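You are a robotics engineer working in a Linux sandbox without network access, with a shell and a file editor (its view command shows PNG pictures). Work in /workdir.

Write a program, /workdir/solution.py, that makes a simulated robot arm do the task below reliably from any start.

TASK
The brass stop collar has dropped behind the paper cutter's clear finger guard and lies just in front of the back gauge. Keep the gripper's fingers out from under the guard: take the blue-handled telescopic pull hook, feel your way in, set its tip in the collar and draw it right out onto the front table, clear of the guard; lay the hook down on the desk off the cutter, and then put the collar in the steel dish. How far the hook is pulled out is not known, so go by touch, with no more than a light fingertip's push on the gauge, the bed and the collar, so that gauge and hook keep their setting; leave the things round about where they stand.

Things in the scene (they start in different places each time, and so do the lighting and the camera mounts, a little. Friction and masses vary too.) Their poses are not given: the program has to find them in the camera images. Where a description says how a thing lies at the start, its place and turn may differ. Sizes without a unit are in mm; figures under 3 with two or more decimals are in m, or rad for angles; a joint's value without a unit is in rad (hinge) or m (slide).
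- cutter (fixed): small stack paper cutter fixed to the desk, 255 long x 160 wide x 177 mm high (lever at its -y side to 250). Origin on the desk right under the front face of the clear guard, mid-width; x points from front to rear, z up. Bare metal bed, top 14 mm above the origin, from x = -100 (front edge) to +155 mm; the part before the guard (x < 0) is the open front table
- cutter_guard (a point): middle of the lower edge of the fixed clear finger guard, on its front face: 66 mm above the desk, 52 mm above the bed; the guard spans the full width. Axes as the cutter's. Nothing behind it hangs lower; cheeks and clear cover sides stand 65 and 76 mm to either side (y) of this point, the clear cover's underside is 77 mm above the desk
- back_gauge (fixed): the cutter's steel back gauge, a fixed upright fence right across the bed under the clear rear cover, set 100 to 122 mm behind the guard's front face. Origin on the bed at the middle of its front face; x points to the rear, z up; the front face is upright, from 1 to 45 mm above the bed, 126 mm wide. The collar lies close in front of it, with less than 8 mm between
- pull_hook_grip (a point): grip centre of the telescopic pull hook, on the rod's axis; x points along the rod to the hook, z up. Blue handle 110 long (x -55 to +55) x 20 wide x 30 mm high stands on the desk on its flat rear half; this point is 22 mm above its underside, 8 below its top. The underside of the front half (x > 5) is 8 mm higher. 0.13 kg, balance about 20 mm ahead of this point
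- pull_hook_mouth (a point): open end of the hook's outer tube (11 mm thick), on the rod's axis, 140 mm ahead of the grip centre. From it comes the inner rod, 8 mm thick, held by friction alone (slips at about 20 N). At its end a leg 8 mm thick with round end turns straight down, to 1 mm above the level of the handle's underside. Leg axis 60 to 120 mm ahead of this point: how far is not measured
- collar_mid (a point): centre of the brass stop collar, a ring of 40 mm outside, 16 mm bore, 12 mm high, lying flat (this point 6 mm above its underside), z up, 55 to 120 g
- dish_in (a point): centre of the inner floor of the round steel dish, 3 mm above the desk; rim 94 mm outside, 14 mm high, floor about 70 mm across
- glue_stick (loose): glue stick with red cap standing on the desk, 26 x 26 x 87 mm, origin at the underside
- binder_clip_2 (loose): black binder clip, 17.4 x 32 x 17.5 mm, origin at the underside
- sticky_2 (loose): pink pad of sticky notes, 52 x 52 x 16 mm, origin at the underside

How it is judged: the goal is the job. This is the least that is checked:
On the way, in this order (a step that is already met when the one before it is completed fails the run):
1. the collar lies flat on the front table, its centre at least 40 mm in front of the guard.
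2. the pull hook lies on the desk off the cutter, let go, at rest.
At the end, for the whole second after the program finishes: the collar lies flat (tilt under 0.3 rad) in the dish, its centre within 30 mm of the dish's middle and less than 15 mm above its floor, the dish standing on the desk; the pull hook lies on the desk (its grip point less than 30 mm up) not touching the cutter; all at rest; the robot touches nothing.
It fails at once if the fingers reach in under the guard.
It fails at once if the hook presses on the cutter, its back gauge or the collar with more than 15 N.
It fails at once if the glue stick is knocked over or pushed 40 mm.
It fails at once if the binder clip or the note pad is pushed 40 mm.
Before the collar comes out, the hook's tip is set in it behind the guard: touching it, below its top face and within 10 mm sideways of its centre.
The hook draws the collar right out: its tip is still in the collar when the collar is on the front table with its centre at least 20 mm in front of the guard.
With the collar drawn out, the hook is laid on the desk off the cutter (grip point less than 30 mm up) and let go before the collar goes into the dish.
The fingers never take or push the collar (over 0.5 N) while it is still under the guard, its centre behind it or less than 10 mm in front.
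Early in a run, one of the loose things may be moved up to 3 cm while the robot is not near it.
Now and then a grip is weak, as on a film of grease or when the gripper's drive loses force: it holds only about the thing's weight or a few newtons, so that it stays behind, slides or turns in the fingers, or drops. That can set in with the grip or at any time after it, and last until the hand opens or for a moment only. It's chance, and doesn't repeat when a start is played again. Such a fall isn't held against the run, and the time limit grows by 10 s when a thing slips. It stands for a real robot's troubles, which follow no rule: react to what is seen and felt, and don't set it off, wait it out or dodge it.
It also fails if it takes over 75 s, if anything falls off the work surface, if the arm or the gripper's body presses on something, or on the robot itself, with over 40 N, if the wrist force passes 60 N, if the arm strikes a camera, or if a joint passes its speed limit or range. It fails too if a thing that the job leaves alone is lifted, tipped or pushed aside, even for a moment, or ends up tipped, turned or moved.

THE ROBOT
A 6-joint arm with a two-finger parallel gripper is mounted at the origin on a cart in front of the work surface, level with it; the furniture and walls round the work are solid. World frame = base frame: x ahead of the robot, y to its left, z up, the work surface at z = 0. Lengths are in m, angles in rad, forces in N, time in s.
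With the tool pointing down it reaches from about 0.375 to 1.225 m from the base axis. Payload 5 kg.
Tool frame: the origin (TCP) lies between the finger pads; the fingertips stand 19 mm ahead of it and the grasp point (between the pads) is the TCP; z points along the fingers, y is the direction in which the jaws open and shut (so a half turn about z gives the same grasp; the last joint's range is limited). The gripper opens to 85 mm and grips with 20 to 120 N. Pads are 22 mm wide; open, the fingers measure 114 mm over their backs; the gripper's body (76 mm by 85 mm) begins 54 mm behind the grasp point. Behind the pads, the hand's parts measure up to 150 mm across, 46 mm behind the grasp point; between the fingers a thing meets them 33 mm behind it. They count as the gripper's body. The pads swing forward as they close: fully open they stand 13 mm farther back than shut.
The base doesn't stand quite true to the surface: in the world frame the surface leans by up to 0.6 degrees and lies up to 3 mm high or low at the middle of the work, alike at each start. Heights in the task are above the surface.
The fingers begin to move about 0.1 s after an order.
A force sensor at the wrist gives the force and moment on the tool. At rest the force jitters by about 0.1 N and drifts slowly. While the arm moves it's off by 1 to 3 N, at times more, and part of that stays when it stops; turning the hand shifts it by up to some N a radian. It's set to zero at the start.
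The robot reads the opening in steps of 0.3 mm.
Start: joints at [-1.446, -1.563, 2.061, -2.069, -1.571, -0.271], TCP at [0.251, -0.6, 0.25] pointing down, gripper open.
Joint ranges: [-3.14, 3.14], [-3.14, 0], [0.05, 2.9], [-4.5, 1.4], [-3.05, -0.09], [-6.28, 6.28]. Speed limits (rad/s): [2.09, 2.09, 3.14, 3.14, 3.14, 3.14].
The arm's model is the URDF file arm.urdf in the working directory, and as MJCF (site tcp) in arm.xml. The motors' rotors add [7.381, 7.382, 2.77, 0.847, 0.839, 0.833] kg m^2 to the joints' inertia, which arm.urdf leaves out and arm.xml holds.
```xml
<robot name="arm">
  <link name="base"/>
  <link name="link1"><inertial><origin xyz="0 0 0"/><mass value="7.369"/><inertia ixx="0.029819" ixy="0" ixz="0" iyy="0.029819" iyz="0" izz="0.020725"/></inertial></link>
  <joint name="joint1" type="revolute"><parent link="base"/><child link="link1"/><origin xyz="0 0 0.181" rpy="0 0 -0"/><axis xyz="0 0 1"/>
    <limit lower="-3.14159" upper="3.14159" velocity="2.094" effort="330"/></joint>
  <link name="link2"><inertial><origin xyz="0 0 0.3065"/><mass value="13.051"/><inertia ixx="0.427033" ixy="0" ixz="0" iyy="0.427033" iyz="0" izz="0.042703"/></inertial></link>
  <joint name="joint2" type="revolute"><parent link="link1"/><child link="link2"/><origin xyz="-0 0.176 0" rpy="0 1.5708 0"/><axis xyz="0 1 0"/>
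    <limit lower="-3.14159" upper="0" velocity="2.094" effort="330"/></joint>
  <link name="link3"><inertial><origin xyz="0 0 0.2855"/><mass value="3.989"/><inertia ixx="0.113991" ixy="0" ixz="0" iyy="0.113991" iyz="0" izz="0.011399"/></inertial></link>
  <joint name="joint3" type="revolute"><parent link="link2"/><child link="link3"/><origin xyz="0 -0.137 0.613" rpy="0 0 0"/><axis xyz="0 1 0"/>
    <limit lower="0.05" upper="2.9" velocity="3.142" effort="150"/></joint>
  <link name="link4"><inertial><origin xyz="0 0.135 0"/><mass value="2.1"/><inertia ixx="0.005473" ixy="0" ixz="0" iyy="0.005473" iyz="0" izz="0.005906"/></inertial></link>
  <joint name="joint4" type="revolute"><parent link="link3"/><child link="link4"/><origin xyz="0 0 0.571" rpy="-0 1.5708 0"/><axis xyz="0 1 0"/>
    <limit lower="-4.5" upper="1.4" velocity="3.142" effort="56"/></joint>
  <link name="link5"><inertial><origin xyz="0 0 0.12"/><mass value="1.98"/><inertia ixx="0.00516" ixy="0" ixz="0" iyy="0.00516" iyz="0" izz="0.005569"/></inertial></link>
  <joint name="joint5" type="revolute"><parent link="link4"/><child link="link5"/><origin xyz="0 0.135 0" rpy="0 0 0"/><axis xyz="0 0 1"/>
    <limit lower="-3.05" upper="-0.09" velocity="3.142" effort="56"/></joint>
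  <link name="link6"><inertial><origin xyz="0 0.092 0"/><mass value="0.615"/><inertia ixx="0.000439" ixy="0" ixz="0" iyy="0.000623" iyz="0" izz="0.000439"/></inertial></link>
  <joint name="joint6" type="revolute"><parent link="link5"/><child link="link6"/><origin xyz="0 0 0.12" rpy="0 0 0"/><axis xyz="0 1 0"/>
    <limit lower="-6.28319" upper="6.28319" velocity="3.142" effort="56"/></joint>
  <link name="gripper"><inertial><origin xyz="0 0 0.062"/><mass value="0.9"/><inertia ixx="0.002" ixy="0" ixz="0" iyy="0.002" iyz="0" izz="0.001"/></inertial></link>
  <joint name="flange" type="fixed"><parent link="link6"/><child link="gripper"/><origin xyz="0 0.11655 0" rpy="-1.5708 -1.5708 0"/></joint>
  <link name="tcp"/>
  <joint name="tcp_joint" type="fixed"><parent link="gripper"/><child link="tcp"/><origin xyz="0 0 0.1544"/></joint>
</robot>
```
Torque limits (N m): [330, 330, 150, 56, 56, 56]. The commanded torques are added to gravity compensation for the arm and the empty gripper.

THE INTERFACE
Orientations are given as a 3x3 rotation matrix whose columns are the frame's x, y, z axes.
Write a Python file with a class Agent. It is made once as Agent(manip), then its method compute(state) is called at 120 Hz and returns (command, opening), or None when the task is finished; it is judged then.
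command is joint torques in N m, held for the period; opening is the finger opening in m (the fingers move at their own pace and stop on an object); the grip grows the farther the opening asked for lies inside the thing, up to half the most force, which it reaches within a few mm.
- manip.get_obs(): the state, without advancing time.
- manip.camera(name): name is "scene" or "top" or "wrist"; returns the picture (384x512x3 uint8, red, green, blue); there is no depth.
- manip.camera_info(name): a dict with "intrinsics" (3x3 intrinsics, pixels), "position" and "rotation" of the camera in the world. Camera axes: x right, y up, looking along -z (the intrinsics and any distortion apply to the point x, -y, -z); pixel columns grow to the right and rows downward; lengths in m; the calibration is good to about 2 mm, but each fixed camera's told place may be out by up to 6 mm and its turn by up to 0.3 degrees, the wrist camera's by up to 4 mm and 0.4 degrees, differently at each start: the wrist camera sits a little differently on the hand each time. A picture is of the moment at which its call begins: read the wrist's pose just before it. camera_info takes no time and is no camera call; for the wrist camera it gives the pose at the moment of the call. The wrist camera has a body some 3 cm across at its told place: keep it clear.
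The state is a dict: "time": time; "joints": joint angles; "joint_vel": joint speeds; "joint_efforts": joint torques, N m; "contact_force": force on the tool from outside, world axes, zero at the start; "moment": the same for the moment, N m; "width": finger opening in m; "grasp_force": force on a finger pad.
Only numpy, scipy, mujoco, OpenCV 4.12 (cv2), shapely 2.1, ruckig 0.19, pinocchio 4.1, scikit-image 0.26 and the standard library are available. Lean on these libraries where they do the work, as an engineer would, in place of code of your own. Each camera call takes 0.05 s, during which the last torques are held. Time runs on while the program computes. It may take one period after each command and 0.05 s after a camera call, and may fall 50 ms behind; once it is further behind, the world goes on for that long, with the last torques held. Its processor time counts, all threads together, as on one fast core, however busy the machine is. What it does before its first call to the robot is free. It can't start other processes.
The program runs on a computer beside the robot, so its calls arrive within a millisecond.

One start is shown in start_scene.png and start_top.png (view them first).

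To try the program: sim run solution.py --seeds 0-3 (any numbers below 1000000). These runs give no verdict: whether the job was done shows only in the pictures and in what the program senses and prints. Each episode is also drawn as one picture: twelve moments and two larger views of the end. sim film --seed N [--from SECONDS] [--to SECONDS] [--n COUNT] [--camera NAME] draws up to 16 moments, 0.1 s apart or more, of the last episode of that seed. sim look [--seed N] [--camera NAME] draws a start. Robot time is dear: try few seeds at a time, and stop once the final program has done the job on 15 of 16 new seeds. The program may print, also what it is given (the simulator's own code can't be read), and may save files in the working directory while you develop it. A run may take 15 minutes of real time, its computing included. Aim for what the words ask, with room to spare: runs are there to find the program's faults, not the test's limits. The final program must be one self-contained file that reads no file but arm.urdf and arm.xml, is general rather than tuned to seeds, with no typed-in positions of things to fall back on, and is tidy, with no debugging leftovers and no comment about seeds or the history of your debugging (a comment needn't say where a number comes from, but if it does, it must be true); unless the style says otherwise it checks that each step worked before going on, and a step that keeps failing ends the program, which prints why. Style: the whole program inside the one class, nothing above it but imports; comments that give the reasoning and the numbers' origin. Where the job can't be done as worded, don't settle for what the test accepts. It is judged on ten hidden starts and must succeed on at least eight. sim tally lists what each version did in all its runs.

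```bash
cd /workdir; ls -la; cat arm.xml; sim --help; nproc
```

View /workdir/start_scene.png

View /workdir/start_top.png

```text
total 556
drwxr-xr-x  3 agent agent   4096 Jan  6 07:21 .
drwxr-xr-x 23 root  root    4096 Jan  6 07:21 ..
-rw-r--r--  1 agent agent   2861 Jan  1  1970 arm.urdf
-rw-r--r--  1 agent agent   1916 Jan  1  1970 arm.xml
drwxr-xr-x  2 agent agent   4096 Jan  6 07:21 pics
-rw-r--r--  1 agent agent 258639 Jan  1  1970 start_scene.png
-rw-r--r--  1 agent agent 284172 Jan  1  1970 start_top.png
<mujoco model="arm">
  <compiler angle="radian" eulerseq="XYZ"/>
  <worldbody>
    <body name="link1" pos="0 0 0.181" euler="0 0 -0">
      <joint name="joint1" axis="0 0 1" range="-3.14159 3.14159" armature="7.38"/>
      <inertial pos="0 0 0" mass="7.369" fullinertia="0.029819 0.029819 0.020725 0 0 0"/>
      <body name="link2" pos="-0 0.176 0" euler="0 1.5708 0">
        <joint name="joint2" axis="0 1 0" range="-3.14159 0" armature="7.38"/>
        <inertial pos="0 0 0.3065" mass="13.051" fullinertia="0.427033 0.427033 0.042703 0 0 0"/>
        <body name="link3" pos="0 -0.137 0.613" euler="0 0 0">
          <joint name="joint3" axis="0 1 0" range="0.05 2.9" armature="2.77"/>
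          <inertial pos="0 0 0.2855" mass="3.989" fullinertia="0.113991 0.113991 0.011399 0 0 0"/>
          <body name="link4" pos="0 0 0.571" euler="-0 1.5708 0">
            <joint name="joint4" axis="0 1 0" range="-4.5 1.4" armature="0.847"/>
            <inertial pos="0 0.135 0" mass="2.1" fullinertia="0.005473 0.005473 0.005906 0 0 0"/>
            <body name="link5" pos="0 0.135 0" euler="0 0 0">
              <joint name="joint5" axis="0 0 1" range="-3.05 -0.09" armature="0.839"/>
              <inertial pos="0 0 0.12" mass="1.98" fullinertia="0.00516 0.00516 0.005569 0 0 0"/>
              <body name="link6" pos="0 0 0.12" euler="0 0 0">
                <joint name="joint6" axis="0 1 0" range="-6.28319 6.28319" armature="0.833"/>
                <inertial pos="0 0.092 0" mass="0.615" fullinertia="0.000439 0.000623 0.000439 0 0 0"/>
                <body name="gripper" pos="0 0.11655 0" euler="-1.5708 -1.5708 0">
                  <inertial pos="0 0 0.062" mass="0.9" diaginertia="0.002 0.002 0.001"/>
                  <site name="tcp" pos="0 0 0.1544"/>
                </body>
              </body>
            </body>
          </body>
        </body>
      </body>
    </body>
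  </worldbody>
</mujoco>usage: sim [-h] {run,look,film,tally} ...

positional arguments:
  {run,look,film,tally}

options:
  -h, --help            show this help message and exit
4
```

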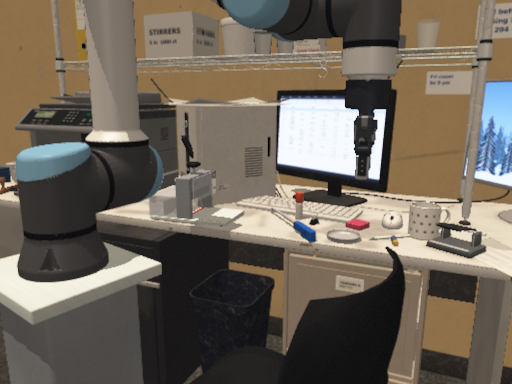

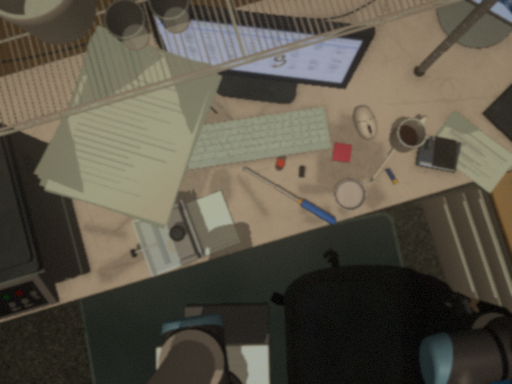

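```bash
cd /workdir; sim run --help; sim look --help; sim film --help; sim tally; for s in 0 1 2 3; do sim look --seed $s; done; ls pics; python -c "import sys;print(sys.version)"; python -c "import matplotlib"
```

```text
usage: sim run [-h] [--seeds SEEDS] [--film] program

positional arguments:
  program

options:
  -h, --help     show this help message and exit
  --seeds SEEDS
  --film
usage: sim look [-h] [--seed SEED] [--camera CAMERA]

options:
  -h, --help       show this help message and exit
  --seed SEED
  --camera CAMERA
usage: sim film [-h] [--seed SEED] [--from START] [--to STOP] [--n N]
                [--camera CAMERA]

options:
  -h, --help       show this help message and exit
  --seed SEED
  --from START
  --to STOP
  --n N
  --camera CAMERA
no runs yet
picture: /workdir/pics/look_1.png
picture: /workdir/pics/look_2.png
picture: /workdir/pics/look_3.png
picture: /workdir/pics/look_4.png
look_1.png
look_2.png
look_3.png
look_4.png
3.13.15 (main, Aug  5 2026, 12:25:43) [GCC 15.3.0]
Traceback (most recent call last):
  File "<string>", line 1, in <module>
    import matplotlib
ModuleNotFoundError: No module named 'matplotlib'
```

View /workdir/pics/look_1.png

View /workdir/pics/look_2.png

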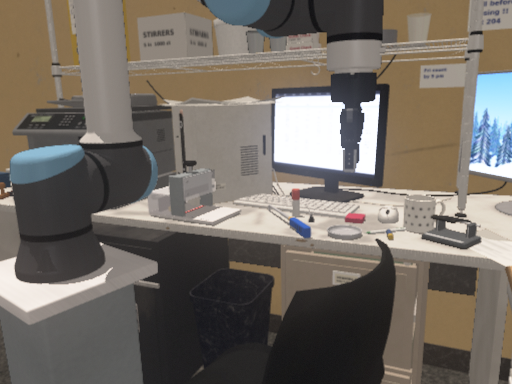

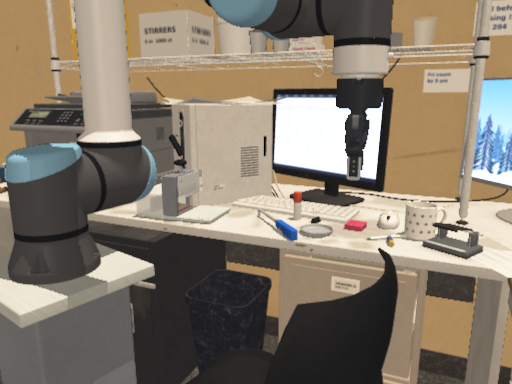

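```bash
cd /workdir; mkdir -p d; cat > snap.py <<'E'
import numpy as np, cv2, pickle, time, os
class Agent:
    def __init__(s, m):
        s.m=m
    def compute(s, st):
        o={}
        for c in ("top","scene","wrist"):
            o[c]=(s.m.camera_info(c), s.m.camera(c))
            print(c,o[c][0])
        print(st)
        n=len([f for f in os.listdir('d') if f.startswith('snap')])
        pickle.dump((st,o),open(f'd/snap_{time.time_ns()}.pkl','wb'))
        return None
E
time sim run snap.py --seeds 0-7 | head -90; ls d
```

```text
seed 0: ran (1.45 s)
  peaks (forces smoothed over 0.04 s; joint_speed as a share of its limit): {'wrist_N': 0.38, 'joint_speed': 0.0}
  printed:
    top {'intrinsics': array([[476.2664428 ,   0.        , 248.02372918],
           [  0.        , 476.2664428 , 195.44167292],
           [  0.        ,   0.        ,   1.        ]]), 'position': array([ 0.49435305, -0.1031634 ,  1.38357944]), 'rotation': array([[ 0.00268455,  0.99763892, -0.06862493],
           [-0.99999577,  0.00260144, -0.00130034],
           [-0.00111874,  0.06862813,  0.99764168]])}
    scene {'intrinsics': array([[432.01513749,   0.        , 256.18256538],
           [  0.        , 432.01513749, 198.00468161],
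           [  0.        ,   0.        ,   1.        ]]), 'position': array([-0.44423022, -0.94902908,  0.37139988]), 'rotation': array([[ 0.62328179,  0.19633388, -0.75694968],
           [-0.78133053,  0.11638768, -0.61316923],
           [-0.03228628,  0.97360511,  0.22594397]])}
    wrist {'intrinsics': array([[282.29846596,   0.        , 257.40951183],
           [  0.        , 282.29846596, 189.99823033],
           [  0.        ,   0.        ,   1.        ]]), 'position': array([ 0.29982926, -0.66006664,  0.37219668]), 'rotation': array([[-9.22733443e-01,  3.68153100e-01,  1.14132767e-01],
           [-3.85438385e-01, -8.80971096e-01, -2.74457974e-01],
           [-4.94885140e-04, -2.97242700e-01,  9.54801829e-01]])}
    {'time': 0.0, 'joints': array([-1.44601572, -1.56292744,  2.06207337, -2.06851235, -1.57079951,
           -0.27104549]), 'joint_vel': array([ 0.00179584, -0.00104011, -0.00363185, -0.00150398, -0.00299322,
           -0.000118  ]), 'joint_efforts': array([-1.86517435e-01, -4.20171234e+01, -4.14870161e+01, -4.11963200e+00,
           -6.11409583e-03,  1.45206069e-03]), 'contact_force': array([0., 0., 0.]), 'moment': array([-7.19530994e-05, -1.01240310e-03,  6.12413162e-04]), 'grasp_force': 0.0, 'width': 0.08549999999999999}
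seed 1: ran (1.45 s)
  peaks (forces smoothed over 0.04 s; joint_speed as a share of its limit): {'wrist_N': 0.38, 'joint_speed': 0.0}
  printed:
    top {'intrinsics': array([[476.2664428 ,   0.        , 248.02372918],
           [  0.        , 476.2664428 , 195.44167292],
           [  0.        ,   0.        ,   1.        ]]), 'position': array([ 0.49413974, -0.113842  ,  1.37906666]), 'rotation': array([[-0.0193153 ,  0.99884228, -0.04405695],
           [-0.99980889, -0.01916348,  0.00386578],
           [ 0.00301702,  0.0441232 ,  0.99902154]])}
    scene {'intrinsics': array([[432.01513749,   0.        , 256.18256538],
           [  0.        , 432.01513749, 198.00468161],
           [  0.        ,   0.        ,   1.        ]]), 'position': array([-0.42806542, -0.93065148,  0.37415567]), 'rotation': array([[ 0.62684857,  0.18049537, -0.7579461 ],
           [-0.77912834,  0.13964352, -0.61111269],
           [-0.00446075,  0.9736124 ,  0.2281644 ]])}
    wrist {'intrinsics': array([[282.29846596,   0.        , 257.40951183],
           [  0.        , 282.29846596, 189.99823033],
           [  0.        ,   0.        ,   1.        ]]), 'position': array([ 0.29983267, -0.66006552,  0.3721949 ]), 'rotation': array([[-9.22733443e-01,  3.68153100e-01,  1.14132767e-01],
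           [-3.85438385e-01, -8.80971096e-01, -2.74457974e-01],
           [-4.94885140e-04, -2.97242700e-01,  9.54801829e-01]])}
    {'time': 0.0, 'joints': array([-1.44599453, -1.56290802,  2.06204382, -2.06853344, -1.57079353,
           -0.27098943]), 'joint_vel': array([-0.00067612,  0.00070245, -0.00310462, -0.00016501,  0.00388547,
            0.00300105]), 'joint_efforts': array([-1.85716156e-01, -4.20219687e+01, -4.14851873e+01, -4.11908326e+00,
           -2.03095174e-03,  3.41497732e-03]), 'contact_force': array([0., 0., 0.]), 'moment': array([0.01173433, 0.00782243, 0.00442162]), 'grasp_force': 0.0, 'width': 0.08549999999999999}
seed 2: ran (1.45 s)
  peaks (forces smoothed over 0.04 s; joint_speed as a share of its limit): {'wrist_N': 0.38, 'joint_speed': 0.0}
  printed:
    top {'intrinsics': array([[476.2664428 ,   0.        , 248.02372918],
           [  0.        , 476.2664428 , 195.44167292],
           [  0.        ,   0.        ,   1.        ]]), 'position': array([ 0.4803446 , -0.12144352,  1.40788346]), 'rotation': array([[-0.02939758,  0.99737965, -0.06610308],
           [-0.9995396 , -0.0298291 , -0.00555023],
           [-0.00750748,  0.06590948,  0.99779736]])}
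    scene {'intrinsics': array([[432.01513749,   0.        , 256.18256538],
           [  0.        , 432.01513749, 198.00468161],
           [  0.        ,   0.        ,   1.        ]]), 'position': array([-0.44891514, -0.94935196,  0.37998034]), 'rotation': array([[ 0.62767574,  0.17961513, -0.75747051],
           [-0.77847043,  0.14811757, -0.6099549 ],
           [ 0.00263757,  0.97252228,  0.23279487]])}
    wrist {'intrinsics': array([[282.29846596,   0.        , 257.40951183],
           [  0.        , 282.29846596, 189.99823033],
           [  0.        ,   0.        ,   1.        ]]), 'position': array([ 0.29983394, -0.66006515,  0.37219422]), 'rotation': array([[-9.22733443e-01,  3.68153100e-01,  1.14132767e-01],
           [-3.85438385e-01, -8.80971096e-01, -2.74457974e-01],
           [-4.94885140e-04, -2.97242700e-01,  9.54801829e-01]])}
    {'time': 0.0, 'joints': array([-1.44596601, -1.56290729,  2.06205745, -2.06851432, -1.57081658,
           -0.27097243]), 'joint_vel': array([-0.00112189, -0.00152938,  0.00222109,  0.00127351,  0.00215339,
           -0.00274646]), 'joint_efforts': array([-1.86504161e-01, -4.20252258e+01, -4.14871605e+01, -4.11970566e+00,
           -5.77881493e-03, -2.68760566e-03]), 'contact_force': array([0., 0., 0.]), 'moment': array([-0.00018014,  0.00170474,  0.00128553]), 'grasp_force': 0.0, 'width': 0.08549999999999999}
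seed 3: ran (1.45 s)
  peaks (forces smoothed over 0.04 s; joint_speed as a share of its limit): {'wrist_N': 0.38, 'joint_speed': 0.0}
  printed:
    top {'intrinsics': array([[476.2664428 ,   0.        , 248.02372918],
           [  0.        , 476.2664428 , 195.44167292],
           [  0.        ,   0.        ,   1.        ]]), 'position': array([ 0.49560669, -0.12185613,  1.40283472]), 'rotation': array([[-0.01250388,  0.99857479, -0.05188483],
           [-0.99990474, -0.0127901 , -0.00518815],
           [-0.00584437,  0.05181502,  0.9986396 ]])}
    scene {'intrinsics': array([[432.01513749,   0.        , 256.18256538],
           [  0.        , 432.01513749, 198.00468161],
           [  0.        ,   0.        ,   1.        ]]), 'position': array([-0.43937214, -0.93768728,  0.38429769]), 'rotation': array([[ 0.64312844,  0.15839421, -0.74919762],
           [-0.7653276 ,  0.16576416, -0.62192918],
           [ 0.02568013,  0.97336197,  0.22783111]])}
    wrist {'intrinsics': array([[282.29846596,   0.        , 257.40951183],
           [  0.        , 282.29846596, 189.99823033],
           [  0.        ,   0.        ,   1.        ]]), 'position': array([ 0.29983079, -0.66006718,  0.37219536]), 'rotation': array([[-9.22733443e-01,  3.68153100e-01,  1.14132767e-01],
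           [-3.85438385e-01, -8.80971096e-01, -2.74457974e-01],
           [-4.94885140e-04, -2.97242700e-01,  9.54801829e-01]])}
    {'time': 0.0, 'joints': array([-1.44598656, -1.5629111 ,  2.06203628, -2.06851673, -1.57076501,
           -0.2710006 ]), 'joint_vel': array([-0.00171058,  0.00185836,  0.00033911,  0.00198508, -0.00071878,
           -0.00190701]), 'joint_efforts': array([-1.89596776e-01, -4.20306980e+01, -4.14879929e+01, -4.11556020e+00,
           -4.03517141e-03, -5.55840672e-04]), 'contact_force': array([0., 0., 0.]), 'moment': array([-0.00923778,  0.00144689,  0.0070422 ]), 'grasp_force': 0.0, 'width': 0.08549999999999999}
seed 4: ran (1.45 s)
  peaks (forces smoothed over 0.04 s; joint_speed as a share of its limit): {'wrist_N': 0.38, 'joint_speed': 0.0}
snap_1799220188357890469.pkl
snap_1799220188647161056.pkl
snap_1799220188745009323.pkl
snap_1799220189129709419.pkl
snap_1799220198351275886.pkl
snap_1799220199386890188.pkl
snap_1799220199620367450.pkl
snap_1799220199826372123.pkl

real	0m21.079s
user	0m0.045s
sys	0m0.008s
```

```bash
cd /workdir; cat > u.py <<'E'
import numpy as np, cv2, pickle, glob
def proj(ci,P):
    c=(np.asarray(P)-ci['position'])@ci['rotation']; c=c*[1,-1,-1]
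    u=c@ci['intrinsics'].T
    return u[...,:2]/u[...,2:]
def back(ci,uv,z):
    uv=np.asarray(uv,float); d=np.concatenate([uv,np.ones(uv.shape[:-1]+(1,))],-1)@np.linalg.inv(ci['intrinsics']).T*[1,-1,-1]@ci['rotation'].T
    return ci['position']+d*((z-ci['position'][2])/d[...,2:])
def ortho(ci,im,x0,x1,y0,y1,res,z=0):
    xs=np.arange(x1,x0,-res); ys=np.arange(y1,y0,-res)
    X,Y=np.meshgrid(xs,ys,indexing='ij'); uv=proj(ci,np.stack([X,Y,0*X+z],-1)).astype('f')
    return cv2.remap(im,uv[...,0],uv[...,1],cv2.INTER_CUBIC)
def save(n,im): cv2.imwrite(n,im[...,::-1])
E
python - <<'E'
from u import *
L=[];W=[]
for f in sorted(glob.glob('d/snap*')):
    st,o=pickle.load(open(f,'rb'))
    im=ortho(*o['top'],0.25,0.8,-0.55,0.35,0.00125).copy()
    for x in np.arange(0.3,0.8,0.1):
        for y in np.arange(-0.5,0.35,0.1):
            cv2.circle(im,(int((0.35-y)/.00125),int((0.8-x)/.00125)),2,(255,255,0) if abs(y)>1e-3 else (255,0,0),-1)
    L.append(im);W.append(o['wrist'][1])
save('pics/a.png',np.vstack([np.hstack(L[i:i+2]) for i in range(0,8,2)]))
save('pics/b.png',np.hstack(W[:2]))
E
```

View /workdir/pics/a.png

View /workdir/pics/b.png

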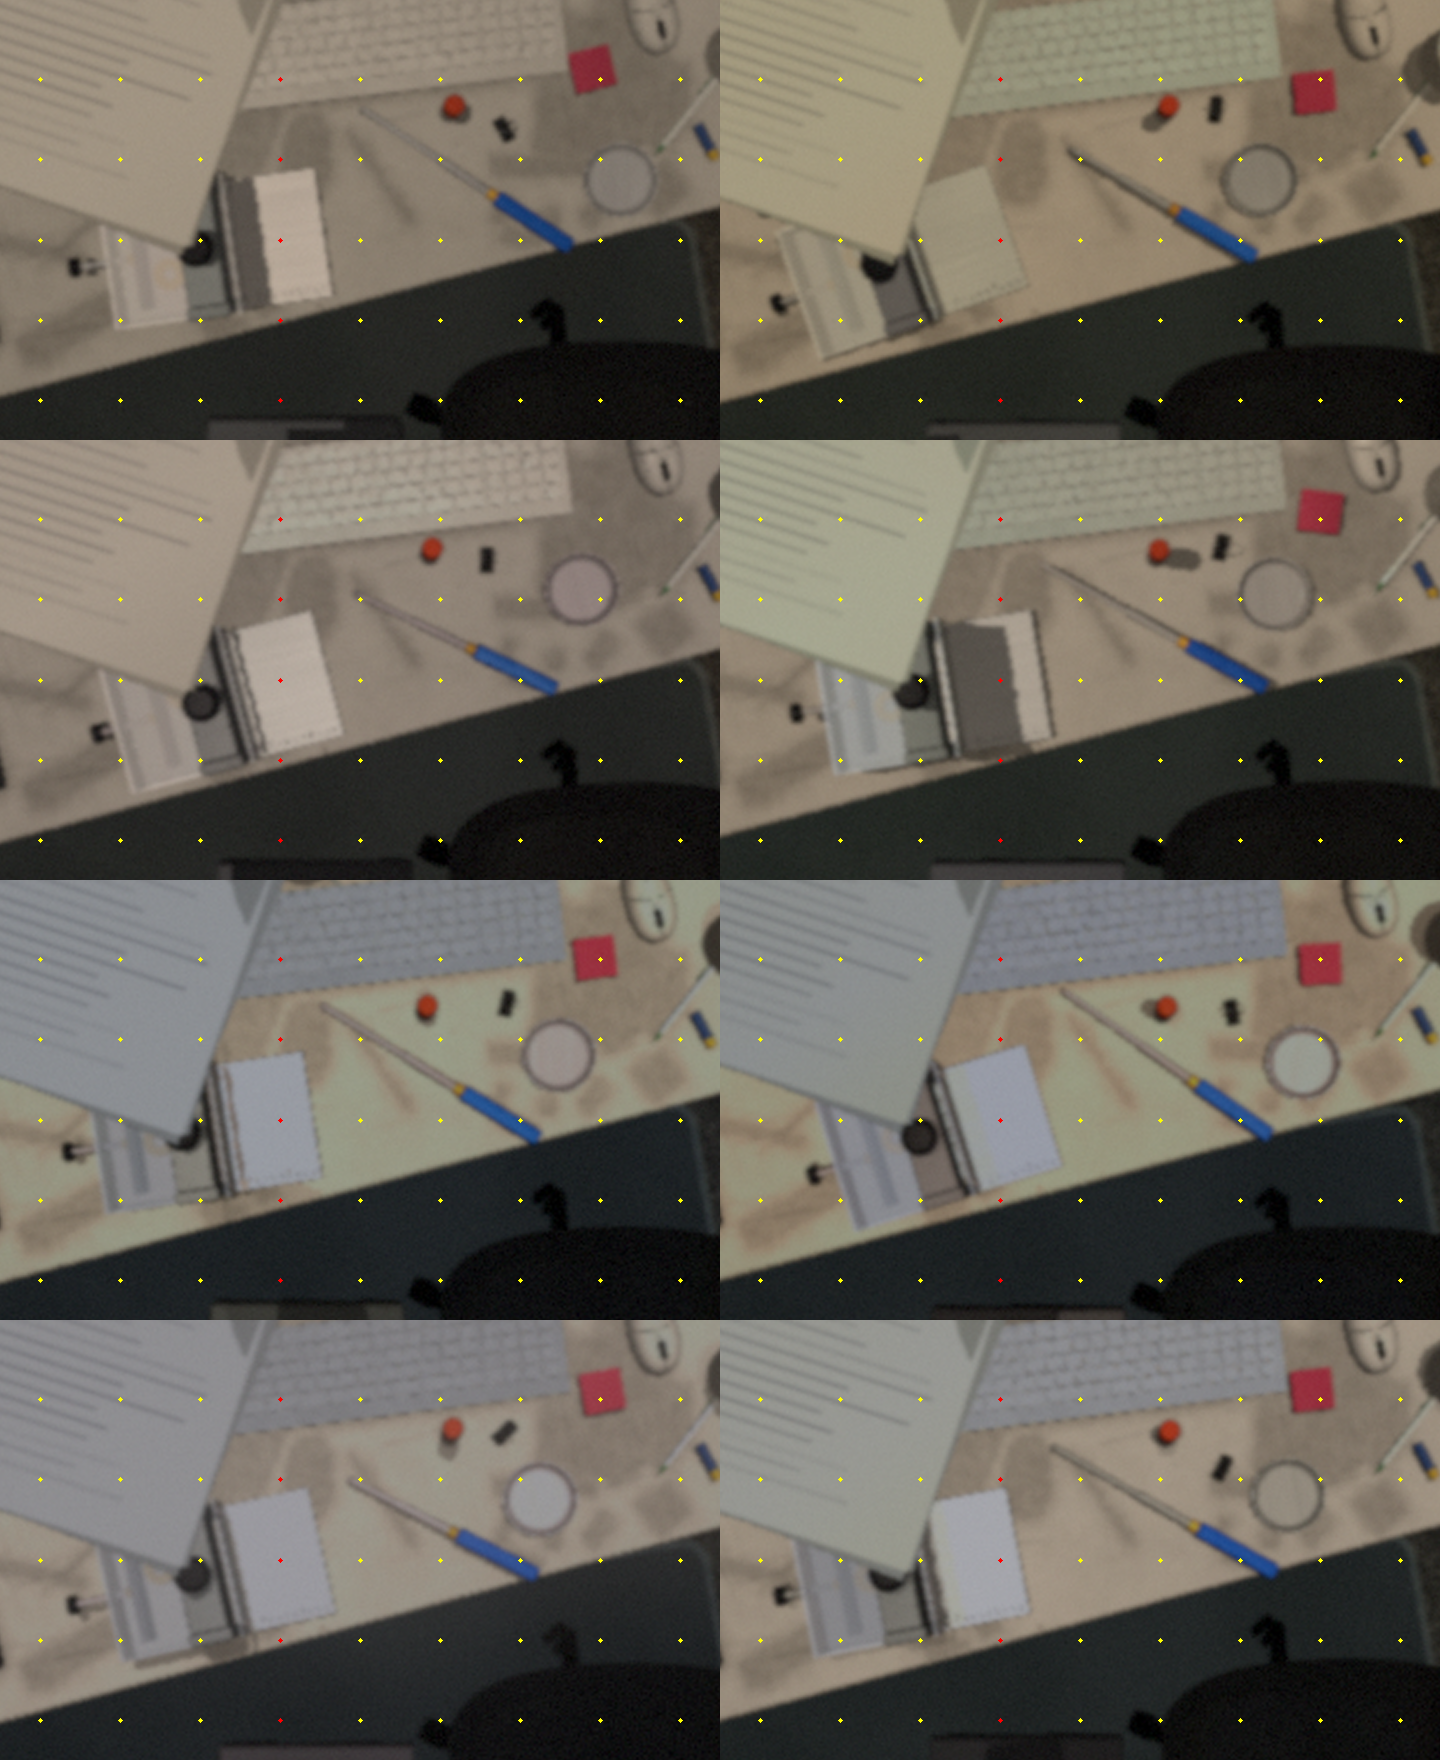

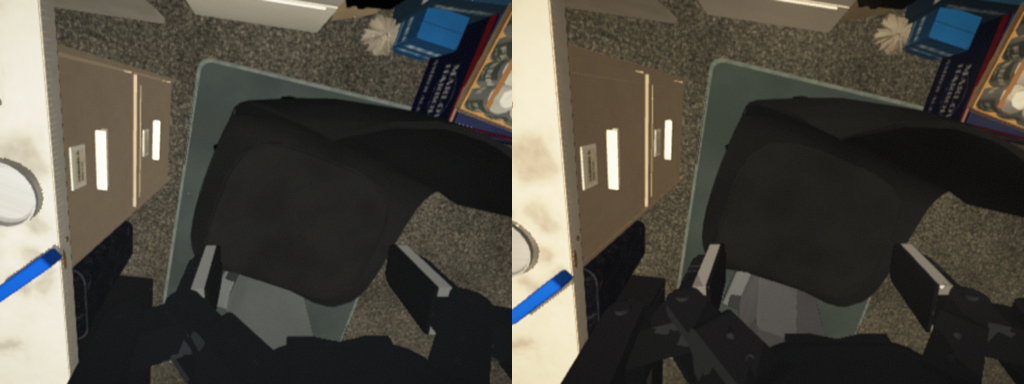

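```bash
cd /workdir; python - <<'E'
from u import *
import mujoco
np.set_printoptions(precision=4,suppress=True)
m=mujoco.MjModel.from_xml_path('arm.xml');d=mujoco.MjData(m)
for f in sorted(glob.glob('d/snap*'))[:2]:
    st,o=pickle.load(open(f,'rb'))
    d.qpos[:]=st['joints'];mujoco.mj_forward(m,d)
    R=d.site_xmat[0].reshape(3,3);p=d.site_xpos[0]
    ci=o['wrist'][0]
    print(p,R,R.T@(ci['position']-p),R.T@ci['rotation'],sep='\n')
im=o['scene'][1]
save('pics/a.png',cv2.resize(im[40:280,100:420],None,fx=4,fy=4,interpolation=cv2.INTER_CUBIC))
# PC tower extents
E
```

View /workdir/pics/a.png

```text
[ 0.2505 -0.5992  0.2495]
[[ 0.3856 -0.9227 -0.0002]
 [-0.9227 -0.3856  0.0014]
 [-0.0014 -0.0004 -1.    ]]
[ 0.075  -0.0221 -0.1228]
[[-0.0001  0.9552  0.2959]
 [ 1.      0.0001  0.0002]
 [ 0.0001  0.2959 -0.9552]]
[ 0.2505 -0.5993  0.2495]
[[ 0.3855 -0.9227 -0.0002]
 [-0.9227 -0.3855  0.0014]
 [-0.0014 -0.0004 -1.    ]]
[ 0.0749 -0.0221 -0.1227]
[[-0.0001  0.9552  0.2959]
 [ 1.      0.0001  0.0001]
 [ 0.0001  0.2959 -0.9552]]
```

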